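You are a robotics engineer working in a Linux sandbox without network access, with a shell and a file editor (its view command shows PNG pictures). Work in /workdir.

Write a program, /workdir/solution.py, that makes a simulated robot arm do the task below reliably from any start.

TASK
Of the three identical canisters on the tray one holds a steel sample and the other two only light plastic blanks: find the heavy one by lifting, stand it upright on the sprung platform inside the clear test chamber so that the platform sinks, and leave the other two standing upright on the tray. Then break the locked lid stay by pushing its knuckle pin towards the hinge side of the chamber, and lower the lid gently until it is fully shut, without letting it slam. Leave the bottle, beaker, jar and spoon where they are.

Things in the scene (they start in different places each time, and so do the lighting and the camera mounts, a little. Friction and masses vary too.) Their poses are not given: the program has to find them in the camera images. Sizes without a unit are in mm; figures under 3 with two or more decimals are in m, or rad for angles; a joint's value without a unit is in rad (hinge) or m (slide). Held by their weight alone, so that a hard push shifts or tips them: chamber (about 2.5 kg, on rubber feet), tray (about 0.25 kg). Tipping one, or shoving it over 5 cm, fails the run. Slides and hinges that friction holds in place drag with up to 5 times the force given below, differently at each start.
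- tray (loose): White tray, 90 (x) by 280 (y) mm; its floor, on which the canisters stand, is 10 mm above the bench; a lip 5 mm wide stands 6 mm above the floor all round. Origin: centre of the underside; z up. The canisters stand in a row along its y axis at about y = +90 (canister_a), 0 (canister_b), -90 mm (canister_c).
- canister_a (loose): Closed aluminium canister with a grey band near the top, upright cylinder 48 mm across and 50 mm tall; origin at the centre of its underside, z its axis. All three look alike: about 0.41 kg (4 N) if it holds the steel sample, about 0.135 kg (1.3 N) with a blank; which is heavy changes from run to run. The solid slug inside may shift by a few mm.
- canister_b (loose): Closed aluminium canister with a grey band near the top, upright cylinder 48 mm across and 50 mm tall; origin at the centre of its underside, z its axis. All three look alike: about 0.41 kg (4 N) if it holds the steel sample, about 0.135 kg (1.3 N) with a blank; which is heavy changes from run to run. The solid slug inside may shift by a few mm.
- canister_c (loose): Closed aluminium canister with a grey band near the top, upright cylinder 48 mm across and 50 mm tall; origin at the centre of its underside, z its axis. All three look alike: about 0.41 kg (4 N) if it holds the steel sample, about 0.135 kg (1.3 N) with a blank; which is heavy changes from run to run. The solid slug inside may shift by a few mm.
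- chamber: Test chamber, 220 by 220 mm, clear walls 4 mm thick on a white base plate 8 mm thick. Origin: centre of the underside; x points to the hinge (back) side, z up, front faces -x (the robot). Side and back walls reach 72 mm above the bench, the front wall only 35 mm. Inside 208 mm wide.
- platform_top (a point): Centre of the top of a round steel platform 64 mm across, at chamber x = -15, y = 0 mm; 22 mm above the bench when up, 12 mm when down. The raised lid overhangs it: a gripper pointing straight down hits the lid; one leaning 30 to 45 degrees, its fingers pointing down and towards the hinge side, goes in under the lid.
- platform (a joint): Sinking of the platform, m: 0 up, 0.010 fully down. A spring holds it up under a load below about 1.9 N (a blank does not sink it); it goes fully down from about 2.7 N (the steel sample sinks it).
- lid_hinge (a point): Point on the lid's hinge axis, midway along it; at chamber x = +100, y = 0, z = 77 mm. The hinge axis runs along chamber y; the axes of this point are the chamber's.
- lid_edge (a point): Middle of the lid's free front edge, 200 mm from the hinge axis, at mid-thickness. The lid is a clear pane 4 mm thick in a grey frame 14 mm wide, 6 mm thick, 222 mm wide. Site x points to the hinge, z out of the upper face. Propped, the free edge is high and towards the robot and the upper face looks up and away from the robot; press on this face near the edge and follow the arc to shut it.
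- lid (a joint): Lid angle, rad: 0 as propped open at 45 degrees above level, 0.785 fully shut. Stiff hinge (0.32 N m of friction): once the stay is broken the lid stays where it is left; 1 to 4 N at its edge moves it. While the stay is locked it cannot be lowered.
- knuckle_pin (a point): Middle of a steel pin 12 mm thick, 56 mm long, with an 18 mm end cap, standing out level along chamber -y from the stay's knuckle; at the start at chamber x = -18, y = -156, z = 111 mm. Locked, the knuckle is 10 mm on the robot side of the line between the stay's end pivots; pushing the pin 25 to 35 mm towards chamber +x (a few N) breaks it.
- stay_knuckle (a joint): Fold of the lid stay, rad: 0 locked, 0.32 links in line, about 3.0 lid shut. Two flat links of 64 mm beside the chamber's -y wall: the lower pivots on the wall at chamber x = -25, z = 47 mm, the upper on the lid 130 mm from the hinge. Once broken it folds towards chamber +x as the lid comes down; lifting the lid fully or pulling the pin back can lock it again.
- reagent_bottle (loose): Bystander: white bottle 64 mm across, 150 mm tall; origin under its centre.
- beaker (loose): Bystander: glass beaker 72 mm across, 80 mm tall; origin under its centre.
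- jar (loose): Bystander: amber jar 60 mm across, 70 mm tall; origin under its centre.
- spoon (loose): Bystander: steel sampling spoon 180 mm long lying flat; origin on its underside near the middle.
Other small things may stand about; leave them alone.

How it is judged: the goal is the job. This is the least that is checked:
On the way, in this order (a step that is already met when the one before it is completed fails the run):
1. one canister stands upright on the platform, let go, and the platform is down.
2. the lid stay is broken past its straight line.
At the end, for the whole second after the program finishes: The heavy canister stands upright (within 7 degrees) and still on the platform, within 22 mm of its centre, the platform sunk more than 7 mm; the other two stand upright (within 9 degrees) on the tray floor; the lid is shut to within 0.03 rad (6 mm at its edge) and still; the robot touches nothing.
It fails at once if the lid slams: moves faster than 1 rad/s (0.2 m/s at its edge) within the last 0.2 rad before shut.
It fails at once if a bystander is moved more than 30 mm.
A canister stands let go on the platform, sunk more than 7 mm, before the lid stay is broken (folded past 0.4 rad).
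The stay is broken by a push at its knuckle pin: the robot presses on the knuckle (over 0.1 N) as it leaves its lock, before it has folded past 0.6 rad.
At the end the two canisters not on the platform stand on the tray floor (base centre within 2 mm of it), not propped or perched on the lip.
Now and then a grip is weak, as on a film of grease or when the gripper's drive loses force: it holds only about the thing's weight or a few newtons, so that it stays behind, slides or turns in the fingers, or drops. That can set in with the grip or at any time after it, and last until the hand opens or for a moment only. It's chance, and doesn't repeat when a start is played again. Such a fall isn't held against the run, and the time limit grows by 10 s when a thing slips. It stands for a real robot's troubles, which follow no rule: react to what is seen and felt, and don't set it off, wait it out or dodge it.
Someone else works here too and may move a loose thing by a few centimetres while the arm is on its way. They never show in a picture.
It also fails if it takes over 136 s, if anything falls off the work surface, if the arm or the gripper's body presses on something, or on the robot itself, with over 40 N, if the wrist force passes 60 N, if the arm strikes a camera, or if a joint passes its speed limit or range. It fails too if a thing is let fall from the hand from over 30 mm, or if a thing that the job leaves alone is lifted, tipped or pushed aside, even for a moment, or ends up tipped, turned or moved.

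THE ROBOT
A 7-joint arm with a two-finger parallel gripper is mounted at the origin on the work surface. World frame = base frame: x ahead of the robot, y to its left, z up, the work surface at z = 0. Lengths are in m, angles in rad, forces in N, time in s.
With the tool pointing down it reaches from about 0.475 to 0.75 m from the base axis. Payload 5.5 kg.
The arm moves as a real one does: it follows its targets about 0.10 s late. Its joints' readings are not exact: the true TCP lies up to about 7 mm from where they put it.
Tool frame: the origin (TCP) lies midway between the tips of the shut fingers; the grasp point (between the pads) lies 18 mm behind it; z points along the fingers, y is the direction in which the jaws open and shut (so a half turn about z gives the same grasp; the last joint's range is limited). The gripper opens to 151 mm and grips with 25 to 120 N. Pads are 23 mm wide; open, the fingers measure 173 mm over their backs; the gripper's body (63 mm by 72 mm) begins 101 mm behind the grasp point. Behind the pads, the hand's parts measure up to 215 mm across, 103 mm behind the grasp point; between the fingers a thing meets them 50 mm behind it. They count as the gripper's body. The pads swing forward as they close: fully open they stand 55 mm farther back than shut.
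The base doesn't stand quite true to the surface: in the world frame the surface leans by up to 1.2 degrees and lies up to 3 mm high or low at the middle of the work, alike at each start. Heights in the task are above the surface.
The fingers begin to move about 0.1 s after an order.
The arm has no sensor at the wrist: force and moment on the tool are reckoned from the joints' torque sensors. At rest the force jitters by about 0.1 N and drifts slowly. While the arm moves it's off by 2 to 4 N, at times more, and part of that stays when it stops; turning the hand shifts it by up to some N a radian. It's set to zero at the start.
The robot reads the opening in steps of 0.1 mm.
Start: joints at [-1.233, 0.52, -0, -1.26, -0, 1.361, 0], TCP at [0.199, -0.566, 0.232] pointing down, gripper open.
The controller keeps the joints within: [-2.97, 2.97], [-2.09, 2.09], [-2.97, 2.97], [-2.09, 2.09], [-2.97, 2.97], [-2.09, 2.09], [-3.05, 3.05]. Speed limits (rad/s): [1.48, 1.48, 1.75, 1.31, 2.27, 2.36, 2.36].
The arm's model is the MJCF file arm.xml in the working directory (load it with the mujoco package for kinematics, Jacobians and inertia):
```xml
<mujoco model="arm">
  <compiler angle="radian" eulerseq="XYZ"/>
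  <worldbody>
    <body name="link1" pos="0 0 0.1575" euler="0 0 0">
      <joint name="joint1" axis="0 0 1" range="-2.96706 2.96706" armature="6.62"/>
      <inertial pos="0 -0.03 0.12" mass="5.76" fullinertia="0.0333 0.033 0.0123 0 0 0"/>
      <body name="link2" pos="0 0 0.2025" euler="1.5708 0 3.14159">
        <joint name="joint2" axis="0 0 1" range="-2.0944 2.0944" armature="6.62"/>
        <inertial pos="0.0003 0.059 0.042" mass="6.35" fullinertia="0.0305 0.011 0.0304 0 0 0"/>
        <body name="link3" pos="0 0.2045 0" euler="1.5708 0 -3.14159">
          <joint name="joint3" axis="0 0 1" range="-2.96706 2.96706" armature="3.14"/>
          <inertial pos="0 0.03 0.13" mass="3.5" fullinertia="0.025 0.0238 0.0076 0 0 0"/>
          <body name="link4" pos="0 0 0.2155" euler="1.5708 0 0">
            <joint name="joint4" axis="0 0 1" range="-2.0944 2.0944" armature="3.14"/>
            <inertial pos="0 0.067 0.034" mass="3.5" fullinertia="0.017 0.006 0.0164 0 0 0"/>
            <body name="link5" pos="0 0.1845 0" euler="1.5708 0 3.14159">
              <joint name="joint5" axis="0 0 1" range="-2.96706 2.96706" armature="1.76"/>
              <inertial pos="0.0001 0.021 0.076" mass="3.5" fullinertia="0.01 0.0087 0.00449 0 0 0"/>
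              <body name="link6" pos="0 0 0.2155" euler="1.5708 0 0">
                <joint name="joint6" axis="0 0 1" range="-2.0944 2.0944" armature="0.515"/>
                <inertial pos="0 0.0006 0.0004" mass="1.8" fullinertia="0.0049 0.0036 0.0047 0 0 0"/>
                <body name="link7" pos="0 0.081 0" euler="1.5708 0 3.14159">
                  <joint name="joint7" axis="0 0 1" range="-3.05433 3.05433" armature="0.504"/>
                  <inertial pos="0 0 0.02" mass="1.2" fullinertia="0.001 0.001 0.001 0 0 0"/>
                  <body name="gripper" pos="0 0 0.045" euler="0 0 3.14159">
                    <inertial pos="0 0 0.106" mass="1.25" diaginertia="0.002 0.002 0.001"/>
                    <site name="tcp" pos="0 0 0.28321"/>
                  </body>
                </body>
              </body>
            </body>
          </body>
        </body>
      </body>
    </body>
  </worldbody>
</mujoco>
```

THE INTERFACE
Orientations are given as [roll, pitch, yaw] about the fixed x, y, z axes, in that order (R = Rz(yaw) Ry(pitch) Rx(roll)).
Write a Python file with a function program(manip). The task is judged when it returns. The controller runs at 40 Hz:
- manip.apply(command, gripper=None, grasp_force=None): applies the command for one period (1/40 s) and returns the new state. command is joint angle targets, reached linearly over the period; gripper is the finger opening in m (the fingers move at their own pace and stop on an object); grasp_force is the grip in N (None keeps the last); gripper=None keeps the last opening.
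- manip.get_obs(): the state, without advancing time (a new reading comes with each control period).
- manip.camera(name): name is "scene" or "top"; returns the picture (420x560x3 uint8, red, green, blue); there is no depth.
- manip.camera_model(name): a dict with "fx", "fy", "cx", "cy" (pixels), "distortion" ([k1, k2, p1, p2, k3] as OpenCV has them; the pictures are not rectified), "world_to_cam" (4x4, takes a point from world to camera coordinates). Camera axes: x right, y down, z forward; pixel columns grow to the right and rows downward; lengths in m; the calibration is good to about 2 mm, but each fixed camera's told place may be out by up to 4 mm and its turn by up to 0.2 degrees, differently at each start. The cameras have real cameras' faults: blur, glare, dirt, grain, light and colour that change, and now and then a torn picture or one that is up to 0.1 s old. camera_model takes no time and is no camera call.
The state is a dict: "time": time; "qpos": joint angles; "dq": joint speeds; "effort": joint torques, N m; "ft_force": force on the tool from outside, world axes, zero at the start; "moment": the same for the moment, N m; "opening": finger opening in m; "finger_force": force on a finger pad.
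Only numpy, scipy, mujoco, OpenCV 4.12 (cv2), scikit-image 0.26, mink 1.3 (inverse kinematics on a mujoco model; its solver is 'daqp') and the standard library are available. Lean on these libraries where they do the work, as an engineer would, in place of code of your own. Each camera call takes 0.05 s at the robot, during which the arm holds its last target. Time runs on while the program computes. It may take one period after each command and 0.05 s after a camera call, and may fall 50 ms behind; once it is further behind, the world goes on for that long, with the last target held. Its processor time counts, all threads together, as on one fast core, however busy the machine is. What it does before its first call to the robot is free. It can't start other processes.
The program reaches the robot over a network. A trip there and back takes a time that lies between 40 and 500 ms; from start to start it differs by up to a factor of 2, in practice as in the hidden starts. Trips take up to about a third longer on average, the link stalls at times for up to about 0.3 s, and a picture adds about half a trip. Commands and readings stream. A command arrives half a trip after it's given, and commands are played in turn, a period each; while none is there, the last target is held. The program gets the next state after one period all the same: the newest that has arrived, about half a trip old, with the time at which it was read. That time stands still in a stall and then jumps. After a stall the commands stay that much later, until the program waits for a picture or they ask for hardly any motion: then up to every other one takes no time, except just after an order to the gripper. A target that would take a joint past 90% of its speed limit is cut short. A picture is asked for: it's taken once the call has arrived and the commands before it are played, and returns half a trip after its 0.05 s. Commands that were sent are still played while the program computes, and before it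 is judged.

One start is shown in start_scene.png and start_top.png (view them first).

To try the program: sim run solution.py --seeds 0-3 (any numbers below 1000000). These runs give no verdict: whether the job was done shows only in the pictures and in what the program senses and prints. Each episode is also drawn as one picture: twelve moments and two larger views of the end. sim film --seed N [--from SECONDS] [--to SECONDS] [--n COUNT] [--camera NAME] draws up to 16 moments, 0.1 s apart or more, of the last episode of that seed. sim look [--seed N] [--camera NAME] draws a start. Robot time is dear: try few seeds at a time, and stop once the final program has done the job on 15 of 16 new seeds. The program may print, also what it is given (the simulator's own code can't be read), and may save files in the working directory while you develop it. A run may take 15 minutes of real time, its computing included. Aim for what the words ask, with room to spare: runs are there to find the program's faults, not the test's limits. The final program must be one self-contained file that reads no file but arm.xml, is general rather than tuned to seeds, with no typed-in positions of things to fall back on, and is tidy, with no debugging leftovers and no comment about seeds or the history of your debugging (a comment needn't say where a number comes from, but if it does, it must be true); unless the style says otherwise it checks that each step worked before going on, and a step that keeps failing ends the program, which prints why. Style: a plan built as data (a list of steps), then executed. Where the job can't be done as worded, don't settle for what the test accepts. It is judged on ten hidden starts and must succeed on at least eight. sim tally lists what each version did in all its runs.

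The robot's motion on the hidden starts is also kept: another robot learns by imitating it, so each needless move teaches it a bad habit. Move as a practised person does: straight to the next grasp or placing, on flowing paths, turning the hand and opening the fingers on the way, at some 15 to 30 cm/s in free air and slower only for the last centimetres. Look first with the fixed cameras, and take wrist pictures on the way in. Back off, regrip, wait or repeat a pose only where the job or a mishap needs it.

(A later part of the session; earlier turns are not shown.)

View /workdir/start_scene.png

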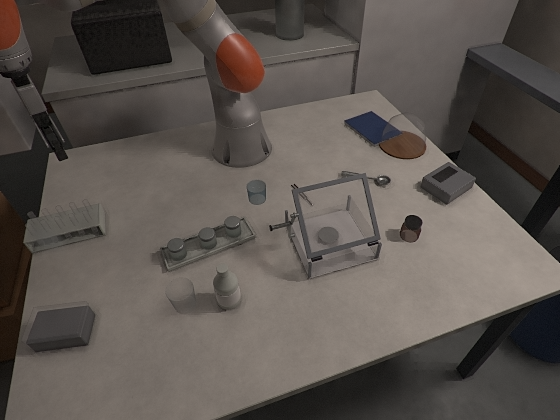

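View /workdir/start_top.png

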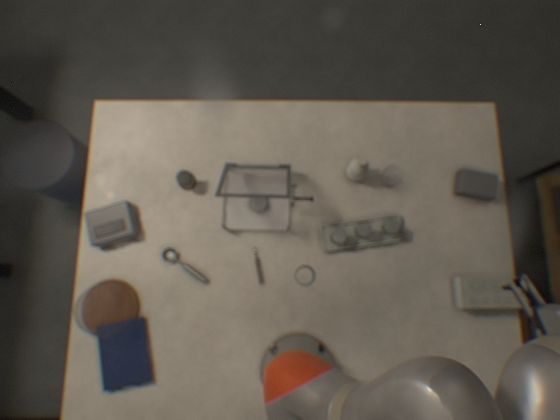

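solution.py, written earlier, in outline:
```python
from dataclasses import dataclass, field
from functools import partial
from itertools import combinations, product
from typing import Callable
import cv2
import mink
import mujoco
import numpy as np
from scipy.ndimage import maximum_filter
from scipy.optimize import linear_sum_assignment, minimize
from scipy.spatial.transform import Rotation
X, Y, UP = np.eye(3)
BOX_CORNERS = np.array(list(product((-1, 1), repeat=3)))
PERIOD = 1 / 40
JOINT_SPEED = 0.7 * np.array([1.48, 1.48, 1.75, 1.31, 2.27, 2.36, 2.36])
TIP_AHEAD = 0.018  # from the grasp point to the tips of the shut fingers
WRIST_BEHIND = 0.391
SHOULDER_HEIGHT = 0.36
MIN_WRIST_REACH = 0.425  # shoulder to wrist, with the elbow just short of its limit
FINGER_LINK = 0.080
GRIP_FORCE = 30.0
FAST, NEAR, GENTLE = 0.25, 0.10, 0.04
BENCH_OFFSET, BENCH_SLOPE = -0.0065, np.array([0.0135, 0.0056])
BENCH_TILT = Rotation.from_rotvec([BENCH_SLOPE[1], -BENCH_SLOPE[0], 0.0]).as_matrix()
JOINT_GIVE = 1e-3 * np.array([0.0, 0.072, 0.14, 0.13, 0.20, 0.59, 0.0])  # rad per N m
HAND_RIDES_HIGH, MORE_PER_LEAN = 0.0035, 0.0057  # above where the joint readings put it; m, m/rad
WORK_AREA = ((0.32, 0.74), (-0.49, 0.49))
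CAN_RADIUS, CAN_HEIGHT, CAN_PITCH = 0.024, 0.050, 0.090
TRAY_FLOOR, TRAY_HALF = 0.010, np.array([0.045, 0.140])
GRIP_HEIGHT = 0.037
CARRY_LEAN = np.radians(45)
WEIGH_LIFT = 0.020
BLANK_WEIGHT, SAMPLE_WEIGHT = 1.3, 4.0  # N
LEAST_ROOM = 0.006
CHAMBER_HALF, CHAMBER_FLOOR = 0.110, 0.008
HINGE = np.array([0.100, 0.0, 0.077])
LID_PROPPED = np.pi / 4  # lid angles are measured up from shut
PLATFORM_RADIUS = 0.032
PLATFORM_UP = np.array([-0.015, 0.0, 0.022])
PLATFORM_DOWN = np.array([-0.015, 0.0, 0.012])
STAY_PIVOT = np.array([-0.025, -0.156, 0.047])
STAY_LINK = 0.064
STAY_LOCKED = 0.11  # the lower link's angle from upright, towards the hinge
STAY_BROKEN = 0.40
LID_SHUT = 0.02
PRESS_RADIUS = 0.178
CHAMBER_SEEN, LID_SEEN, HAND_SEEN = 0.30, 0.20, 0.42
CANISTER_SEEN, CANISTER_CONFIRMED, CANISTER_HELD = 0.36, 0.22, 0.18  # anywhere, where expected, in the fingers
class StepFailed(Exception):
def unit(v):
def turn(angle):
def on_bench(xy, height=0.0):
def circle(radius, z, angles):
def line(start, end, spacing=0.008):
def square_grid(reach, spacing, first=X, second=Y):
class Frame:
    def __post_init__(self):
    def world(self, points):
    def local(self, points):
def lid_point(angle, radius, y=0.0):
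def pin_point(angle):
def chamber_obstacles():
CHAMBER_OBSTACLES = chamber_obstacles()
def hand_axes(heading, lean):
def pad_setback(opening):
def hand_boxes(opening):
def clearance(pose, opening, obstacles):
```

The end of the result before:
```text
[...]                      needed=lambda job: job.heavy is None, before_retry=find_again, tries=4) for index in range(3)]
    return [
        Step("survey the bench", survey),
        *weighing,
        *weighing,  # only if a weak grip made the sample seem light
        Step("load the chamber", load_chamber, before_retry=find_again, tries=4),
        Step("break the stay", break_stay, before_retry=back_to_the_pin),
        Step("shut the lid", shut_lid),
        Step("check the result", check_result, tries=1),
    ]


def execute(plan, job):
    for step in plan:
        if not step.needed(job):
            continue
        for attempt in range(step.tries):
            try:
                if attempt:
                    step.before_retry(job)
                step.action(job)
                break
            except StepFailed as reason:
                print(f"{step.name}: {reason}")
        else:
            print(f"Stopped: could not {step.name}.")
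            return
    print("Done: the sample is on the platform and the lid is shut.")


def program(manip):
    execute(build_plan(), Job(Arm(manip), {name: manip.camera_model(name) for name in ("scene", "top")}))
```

```bash
cd /workdir; rm -f log/*; run(){ (cat solution.py rec.py; echo "$1") > devi.py; sim run devi.py --seeds $2 | grep -v "fit_hand\|printed"; }
run '
_cg=choose_grasp
def choose_grasp(job,can,place,leans=(CARRY_LEAN,)):
    g=_cg(job,can,place,leans)
    if len(leans)==1 and can is job.canisters[2] and job.on_tray(place): g.room=0
    return g
_pp=pushing; _n=[0]
def pushing(job,t):
    if t>.02:
        _n[0]+=1
        if _n[0]==1: t=-.006
    return _pp(job,t)
' 205
run '
Arm.weigh=lambda s:4.0
' 201
```

```text
seed 205: ran (54.27 s, 0.97 s of it while the program computed)
  peaks (forces smoothed over 0.04 s; joint_speed as a share of its limit): {'wrist_N': 21.96, 'joint_speed': 0.7}; upsets: ['chamber was moved 21 mm at 29.5 s']
        7.0 search_canisters [(0.51, [-0.1, 0.8, -1.4])]
    canister 1 weighs 1.4 N
        13.0 search_canisters [(0.47, [-0.0, 0.1, 1.3])]
    canister 2 weighs 1.3 N
        14.1 plan_pick Grasp(pose=array([ 0.4768, -0.1658,  0.0423, -1.5903,  0.    ]), opening=0.076, room=0.05554371699097286)
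        16.5 plan_pick Grasp(pose=array([ 0.4817, -0.1638,  0.0423, -1.5903,  0.    ]), opening=0.076, room=0.05499248869298684)
        21.0 search_canisters [(0.33, [-0.0, -0.8, -3.7])]
        24.4 plan_pick Grasp(pose=array([ 0.3695, -0.2475,  0.0316, -1.7585,  0.7854]), opening=0.076, room=0.009928502339414688)
        27.4 search_canisters [(0.59, [-0.0, -0.9, -0.0])]
    canister 3 weighs 4.1 N
        30.8 search_canisters [(0.55, [0.5, 0.8, 3.3])]
        35.1 search_canisters [(0.53, [-3.2, 0.3, 0.0])]
        38.4 fit_angle [0.138, 0.788]
        38.4 fit_angle [0.79, 0.78]
        39.0 fit_angle [0.138, 0.787]
        39.0 fit_angle [0.785, 0.78]
        39.6 fit_angle [0.138, 0.787]
        39.6 fit_angle [0.79, 0.779]
    break the stay: the stay is still locked
        46.4 fit_angle [0.657, 0.763]
        46.4 fit_angle [0.73, 0.744]
        49.1 fit_angle [0.047, 0.604]
        52.6 fit_angle [-0.006, 0.616]
        52.6 search_canisters [(0.47, [-1.4, -0.1, 0.0])]
    Done: the sample is on the platform and the lid is shut.
    log/1799221770007.pkl
seed 205 drawn, picture: /workdir/pics/film_97_205.png
1 run
seed 201: ran (39.53 s, 0.84 s of it while the program computed)
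  peaks (forces smoothed over 0.04 s; joint_speed as a share of its limit): {'wrist_N': 16.5, 'joint_speed': 0.7}
        6.8 search_canisters [(0.44, [-0.0, 0.2, 2.1])]
    canister 1 weighs 4.0 N
        10.2 search_canisters [(0.56, [-0.2, -0.3, 0.8])]
        14.6 search_canisters [(0.58, [-7.1, 5.1, 0.0])]
        15.1 search_canisters [(0.59, [-7.2, 5.2, 0.0])]
        15.8 search_canisters [(0.59, [-7.2, 5.0, 0.0])]
    load the chamber: no canister stands in the middle of the sunk platform
        17.4 search_canisters [(0.57, [-7.1, 4.8, 0.0])]
        22.6 search_canisters [(0.54, [2.0, 3.3, -2.3])]
    canister 1 weighs 4.0 N
        23.8 search_canisters [(0.5, [2.1, 3.8, -1.3])]
        28.1 search_canisters [(0.58, [0.9, 0.0, 0.0])]
        32.1 fit_angle [0.687, 0.733]
        32.1 fit_angle [0.669, 0.705]
        34.7 fit_angle [0.046, 0.525]
        37.9 fit_angle [-0.004, 0.614]
        37.9 search_canisters [(0.54, [0.4, 0.1, 0.0])]
    Done: the sample is on the platform and the lid is shut.
    log/1799221858145.pkl
seed 201 drawn, picture: /workdir/pics/film_98_201.png
1 run
```

```bash
cd /workdir; rm -f pics/*; sim run solution.py --seeds 1000-1015 > r2.txt; grep -v "drawn\|printed" r2.txt | sed 's/peaks (forces.*limit)//' | awk '/^seed/{printf "\n"} {gsub(/^ +/,""); printf "%s | ",$0}'
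python - <<'E'
import cv2,glob,numpy as np
fs=sorted(glob.glob("/workdir/pics/film_*"),key=lambda f:f[-8:]); T=[]
for f in fs:
    im=cv2.imread(f); c=im[820:1010,730:1060]; c=np.clip(c*(200/np.percentile(c,95)),0,255).astype(np.uint8); c=cv2.resize(c,None,fx=1.45,fy=1.45,interpolation=cv2.INTER_CUBIC); cv2.putText(c,f[-8:-4],(3,15),0,.5,(0,0,255)); T.append(c)
cv2.imwrite("/workdir/a.png",np.vstack([np.hstack(T[i:i+4]) for i in range(0,16,4)]))
E
```

View /workdir/a.png

```text

seed 1000: ran (26.82 s, 0.58 s of it while the program computed) | : {'wrist_N': 18.24, 'joint_speed': 0.7}; upsets: ['chamber was moved 30 mm at 8.9 s'] | canister 1 weighs 4.1 N | Done: the sample is on the platform and the lid is shut. | 
seed 1001: ran (37.28 s, 0.69 s of it while the program computed) | : {'wrist_N': 20.09, 'joint_speed': 0.7}; upsets: ['chamber was moved 31 mm at 20.0 s'] | canister 1 weighs 1.4 N | canister 2 weighs 1.3 N | canister 3 weighs 4.0 N | Done: the sample is on the platform and the lid is shut. | 
seed 1002: ran (28.77 s, 0.33 s of it while the program computed) | : {'wrist_N': 20.84, 'joint_speed': 0.7} | canister 1 weighs 3.8 N | Done: the sample is on the platform and the lid is shut. | 
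seed 1003: ran (41.39 s, 0.68 s of it while the program computed) | : {'wrist_N': 22.51, 'joint_speed': 0.7}; upsets: ['chamber was moved 34 mm at 16.9 s'] | canister 1 weighs 1.4 N | canister 2 weighs 1.3 N | canister 3 weighs 4.0 N | Done: the sample is on the platform and the lid is shut. | 
seed 1004: ran (32.95 s, 0.48 s of it while the program computed) | : {'wrist_N': 25.69, 'joint_speed': 0.7}; upsets: ['chamber was moved 32 mm at 14.9 s'] | canister 1 weighs 1.3 N | canister 2 weighs 4.1 N | Done: the sample is on the platform and the lid is shut. | 
seed 1005: ran (33.36 s, 0.57 s of it while the program computed) | : {'wrist_N': 19.0, 'joint_speed': 0.7} | canister 1 weighs 1.4 N | canister 2 weighs 3.9 N | Done: the sample is on the platform and the lid is shut. | 
seed 1006: ran (33.68 s, 0.57 s of it while the program computed) | : {'wrist_N': 22.06, 'joint_speed': 0.7}; upsets: ['chamber was moved 27 mm at 15.4 s'] | canister 1 weighs 1.3 N | canister 2 weighs 4.0 N | Done: the sample is on the platform and the lid is shut. | 
seed 1007: ran (26.35 s, 0.59 s of it while the program computed) | : {'wrist_N': 19.52, 'joint_speed': 0.7}; upsets: ['chamber was moved 19 mm at 8.8 s'] | canister 1 weighs 4.0 N | Done: the sample is on the platform and the lid is shut. | 
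seed 1008: ran (26.07 s, 0.49 s of it while the program computed) | : {'wrist_N': 22.44, 'joint_speed': 0.7}; upsets: ['chamber was moved 19 mm at 8.9 s'] | canister 1 weighs 4.3 N | Done: the sample is on the platform and the lid is shut. | 
seed 1009: ran (33.02 s, 0.56 s of it while the program computed) | : {'wrist_N': 25.93, 'joint_speed': 0.7}; upsets: ['chamber was moved 32 mm at 15.3 s'] | canister 1 weighs 1.3 N | canister 2 weighs 3.9 N | Done: the sample is on the platform and the lid is shut. | 
seed 1010: ran (36.65 s, 0.69 s of it while the program computed) | : {'wrist_N': 21.42, 'joint_speed': 0.7} | canister 1 weighs 1.3 N | canister 2 weighs 1.3 N | canister 3 weighs 4.1 N | Done: the sample is on the platform and the lid is shut. | 
seed 1011: ran (40.49 s, 0.62 s of it while the program computed) | : {'wrist_N': 24.61, 'joint_speed': 0.7}; upsets: ['chamber was moved 32 mm at 22.3 s'] | canister 1 weighs 1.3 N | canister 2 weighs 1.3 N | canister 3 weighs 3.8 N | Done: the sample is on the platform and the lid is shut. | 
seed 1012: ran (35.14 s, 0.57 s of it while the program computed) | : {'wrist_N': 23.03, 'joint_speed': 0.7} | canister 1 weighs 1.4 N | canister 2 weighs 4.2 N | Done: the sample is on the platform and the lid is shut. | 
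seed 1013: ran (26.32 s, 0.46 s of it while the program computed) | : {'wrist_N': 18.39, 'joint_speed': 0.7}; upsets: ['chamber was moved 30 mm at 9.1 s'] | canister 1 weighs 4.2 N | Done: the sample is on the platform and the lid is shut. | 
seed 1014: ran (35.16 s, 0.62 s of it while the program computed) | : {'wrist_N': 19.86, 'joint_speed': 0.7} | canister 1 weighs 1.3 N | canister 2 weighs 4.3 N | Done: the sample is on the platform and the lid is shut. | 
seed 1015: ran (35.57 s, 0.71 s of it while the program computed) | : {'wrist_N': 19.41, 'joint_speed': 0.7}; upsets: ['chamber was moved 29 mm at 16.5 s'] | canister 1 weighs 1.3 N | canister 2 weighs 4.0 N | Done: the sample is on the platform and the lid is shut. | 16 run |
```

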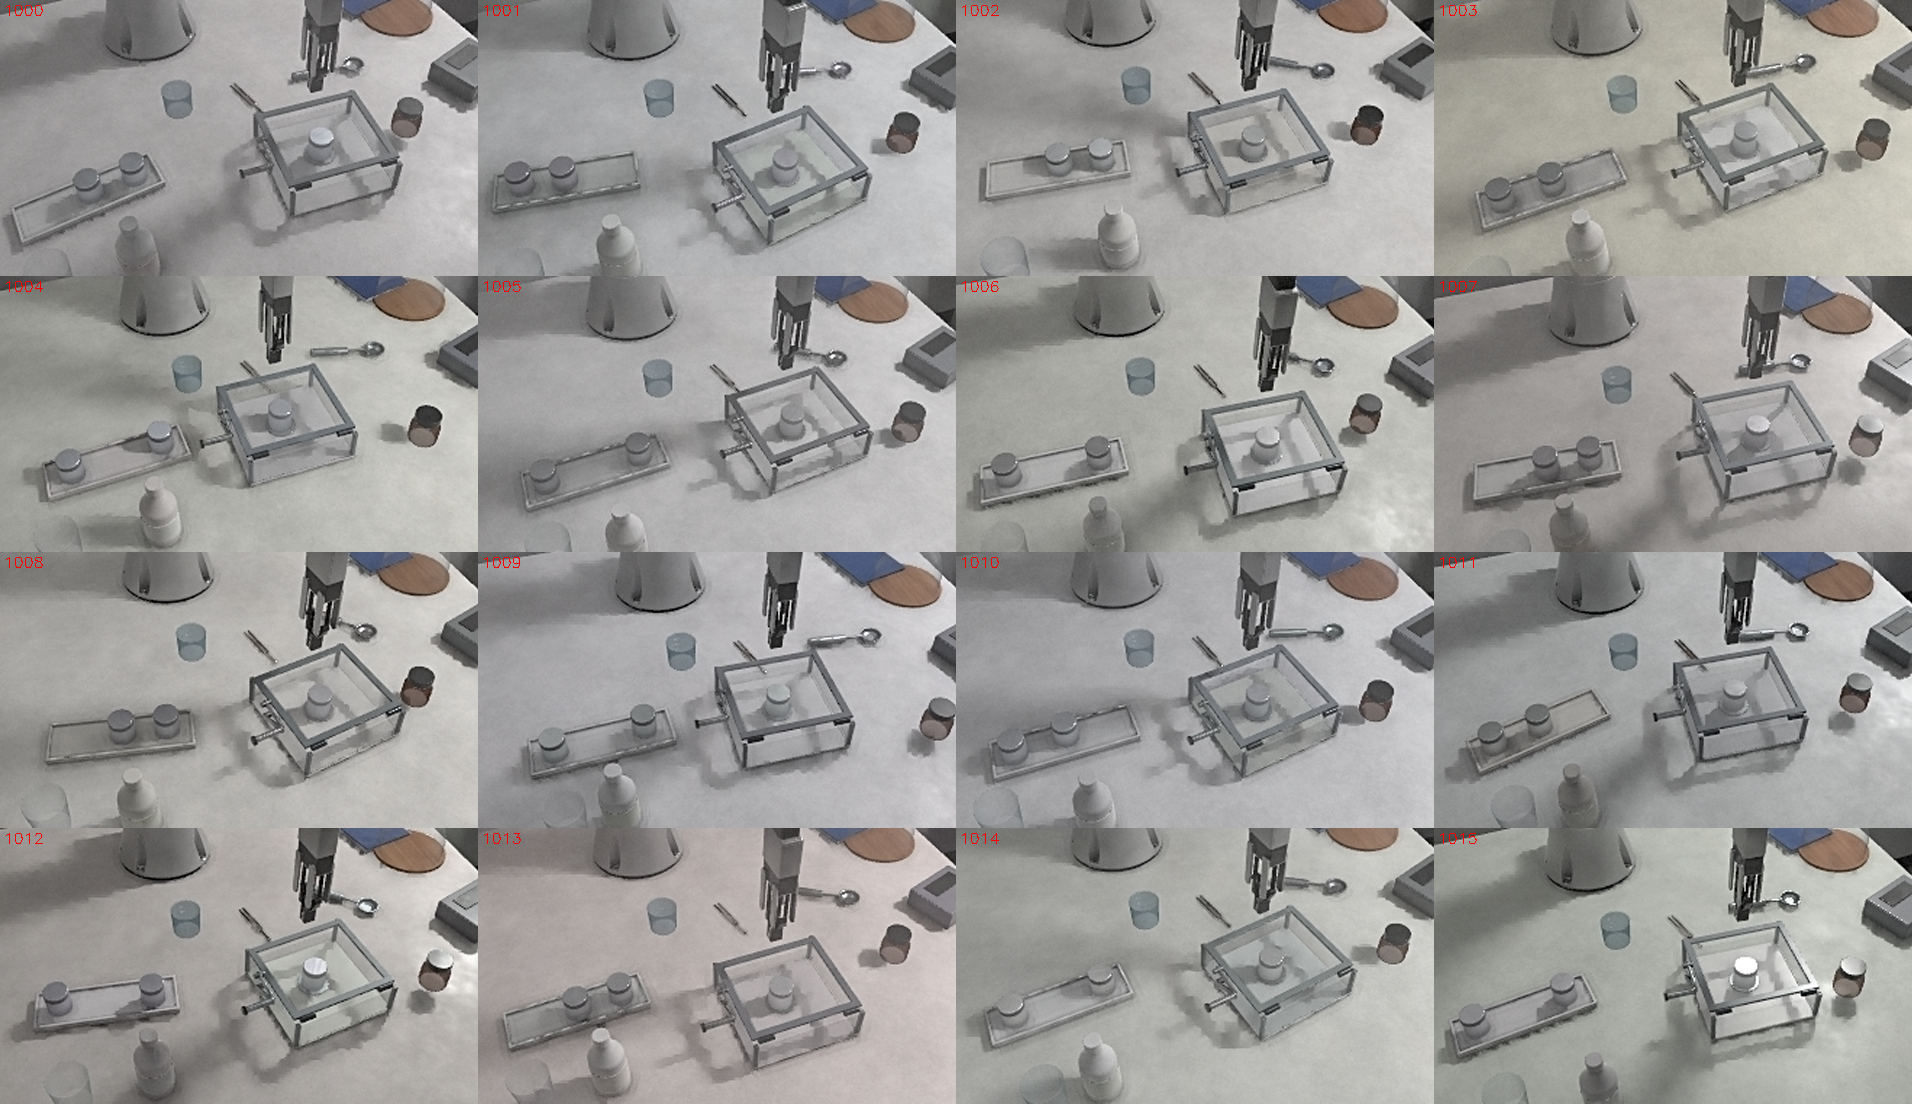

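```bash
cd /workdir; sim tally solution.py | tail -8; grep -n -i "seed\|debug\|open(" solution.py; mkdir -p dev_files; mv cap.py mont*.py vis.py t[0-9]*.py exp*.py pl.py mc*.py rec.py inj.py dev*.py touch.py show.py sheet.py when.py *.pk r?.txt a.png b.png c.png m_*.png data log log200 old old2 dev_files/ 2>/dev/null; ls
```

```text
version 12, devi.py: 1 runs, on seeds 14; peak wrist force 7 N, highest fall 52 mm, largest shift of a thing to be left alone 273 mm
version 13, devi.py: 1 runs, on seeds 17; peak wrist force 21 N, highest fall 39 mm, largest shift of a thing to be left alone 400 mm
version 14, devi.py: 1 runs, on seeds 16; peak wrist force 7 N, highest fall 75 mm, largest shift of a thing to be left alone 346 mm
version 15, devi.py: 1 runs, on seeds 18; peak wrist force 6 N, highest fall 62 mm, largest shift of a thing to be left alone 312 mm
version 16, dev.py: 12 runs, on seeds 200-211; peak wrist force 22 N, highest fall 4 mm, largest shift of a thing to be left alone 515 mm
version 17, devi.py: 1 runs, on seeds 205; peak wrist force 22 N, highest fall 1 mm, largest shift of a thing to be left alone 306 mm
version 18, devi.py: 1 runs, on seeds 201; peak wrist force 16 N, highest fall 4 mm, largest shift of a thing to be left alone 506 mm
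version 19, solution.py as it stands: 16 runs, on seeds 1000-1015; peak wrist force 26 N, highest fall 2 mm, largest shift of a thing to be left alone 551 mm
821:def stand_in_the_open(job, can, grasp):
895:        stand_in_the_open(job, can, grasp)
arm.xml
dev_files
pics
solution.py
start_scene.png
start_top.png
```

```bash
cd /workdir; sim tally; python - <<'E'
import sys,pickle,glob,numpy as np
from solution import *
# do the bystanders stay put between the first and last picture of the logged runs?
for f in sorted(glob.glob("dev_files/log200/*")):
    L,pics,cm=pickle.load(open(f,"rb")); a,b=[View(cm["scene"],pics[i][3]) for i in (0,-1)]
    row=best_row(search_area(a,WORK_AREA,.32)); c,_=fit_chamber(a,search_chamber([a,View(cm["top"],pics[1][3])]),.02,LID_PROPPED); c,_=fit_chamber(b,c,.052,0.)
    left=[p for _,p in search_area(b,((.38,.58),(-.4,-.08)),.36)]; d=[min(np.linalg.norm(p-q) for q in left) for p in row]; k=int(np.argmax(d))
    print(f[-10:-4],"carried %.0f mm"%(1e3*np.linalg.norm(row[k]-c.world(PLATFORM_DOWN))),"blanks moved",[round(float(x)*1e3,1) for i,x in enumerate(d) if i!=k])
E
```

```text
versions 1-7: 36 runs
version 8, cap.py: 40 runs, on seeds 100-139; peak wrist force 0 N, highest fall 0 mm, largest shift of a thing to be left alone 0 mm
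version 9, devi.py: 2 runs, on seeds 11-12; peak wrist force 23 N, highest fall 2 mm, largest shift of a thing to be left alone 478 mm
version 10, devi.py: 1 runs, on seeds 17; peak wrist force 19 N, highest fall 44 mm, largest shift of a thing to be left alone 382 mm
version 11, devi.py: 1 runs, on seeds 16; peak wrist force 25 N, highest fall 54 mm, largest shift of a thing to be left alone 513 mm
version 12, devi.py: 1 runs, on seeds 14; peak wrist force 7 N, highest fall 52 mm, largest shift of a thing to be left alone 273 mm
version 13, devi.py: 1 runs, on seeds 17; peak wrist force 21 N, highest fall 39 mm, largest shift of a thing to be left alone 400 mm
version 14, devi.py: 1 runs, on seeds 16; peak wrist force 7 N, highest fall 75 mm, largest shift of a thing to be left alone 346 mm
version 15, devi.py: 1 runs, on seeds 18; peak wrist force 6 N, highest fall 62 mm, largest shift of a thing to be left alone 312 mm
version 16, dev.py: 12 runs, on seeds 200-211; peak wrist force 22 N, highest fall 4 mm, largest shift of a thing to be left alone 515 mm
version 17, devi.py: 1 runs, on seeds 205; peak wrist force 22 N, highest fall 1 mm, largest shift of a thing to be left alone 306 mm
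version 18, devi.py: 1 runs, on seeds 201; peak wrist force 16 N, highest fall 4 mm, largest shift of a thing to be left alone 506 mm
version 19, solution.py as it stands: 16 runs, on seeds 1000-1015; peak wrist force 26 N, highest fall 2 mm, largest shift of a thing to be left alone 551 mm
379163 carried 495 mm blanks moved [0.6, 0.9]
382552 carried 512 mm blanks moved [0.8, 1.9]
388453 carried 397 mm blanks moved [2.8, 1.6]
400953 carried 423 mm blanks moved [2.9, 2.8]
438871 carried 464 mm blanks moved [1.3, 0.6]
458189 carried 307 mm blanks moved [1.3, 4.3]
460442 carried 355 mm blanks moved [6.7, 2.4]
462171 carried 408 mm blanks moved [2.5, 1.7]
506134 carried 412 mm blanks moved [4.6, 1.8]
513069 carried 468 mm blanks moved [1.1, 1.5]
516991 carried 410 mm blanks moved [1.4, 0.7]
532578 carried 412 mm blanks moved [3.1, 0.6]
```

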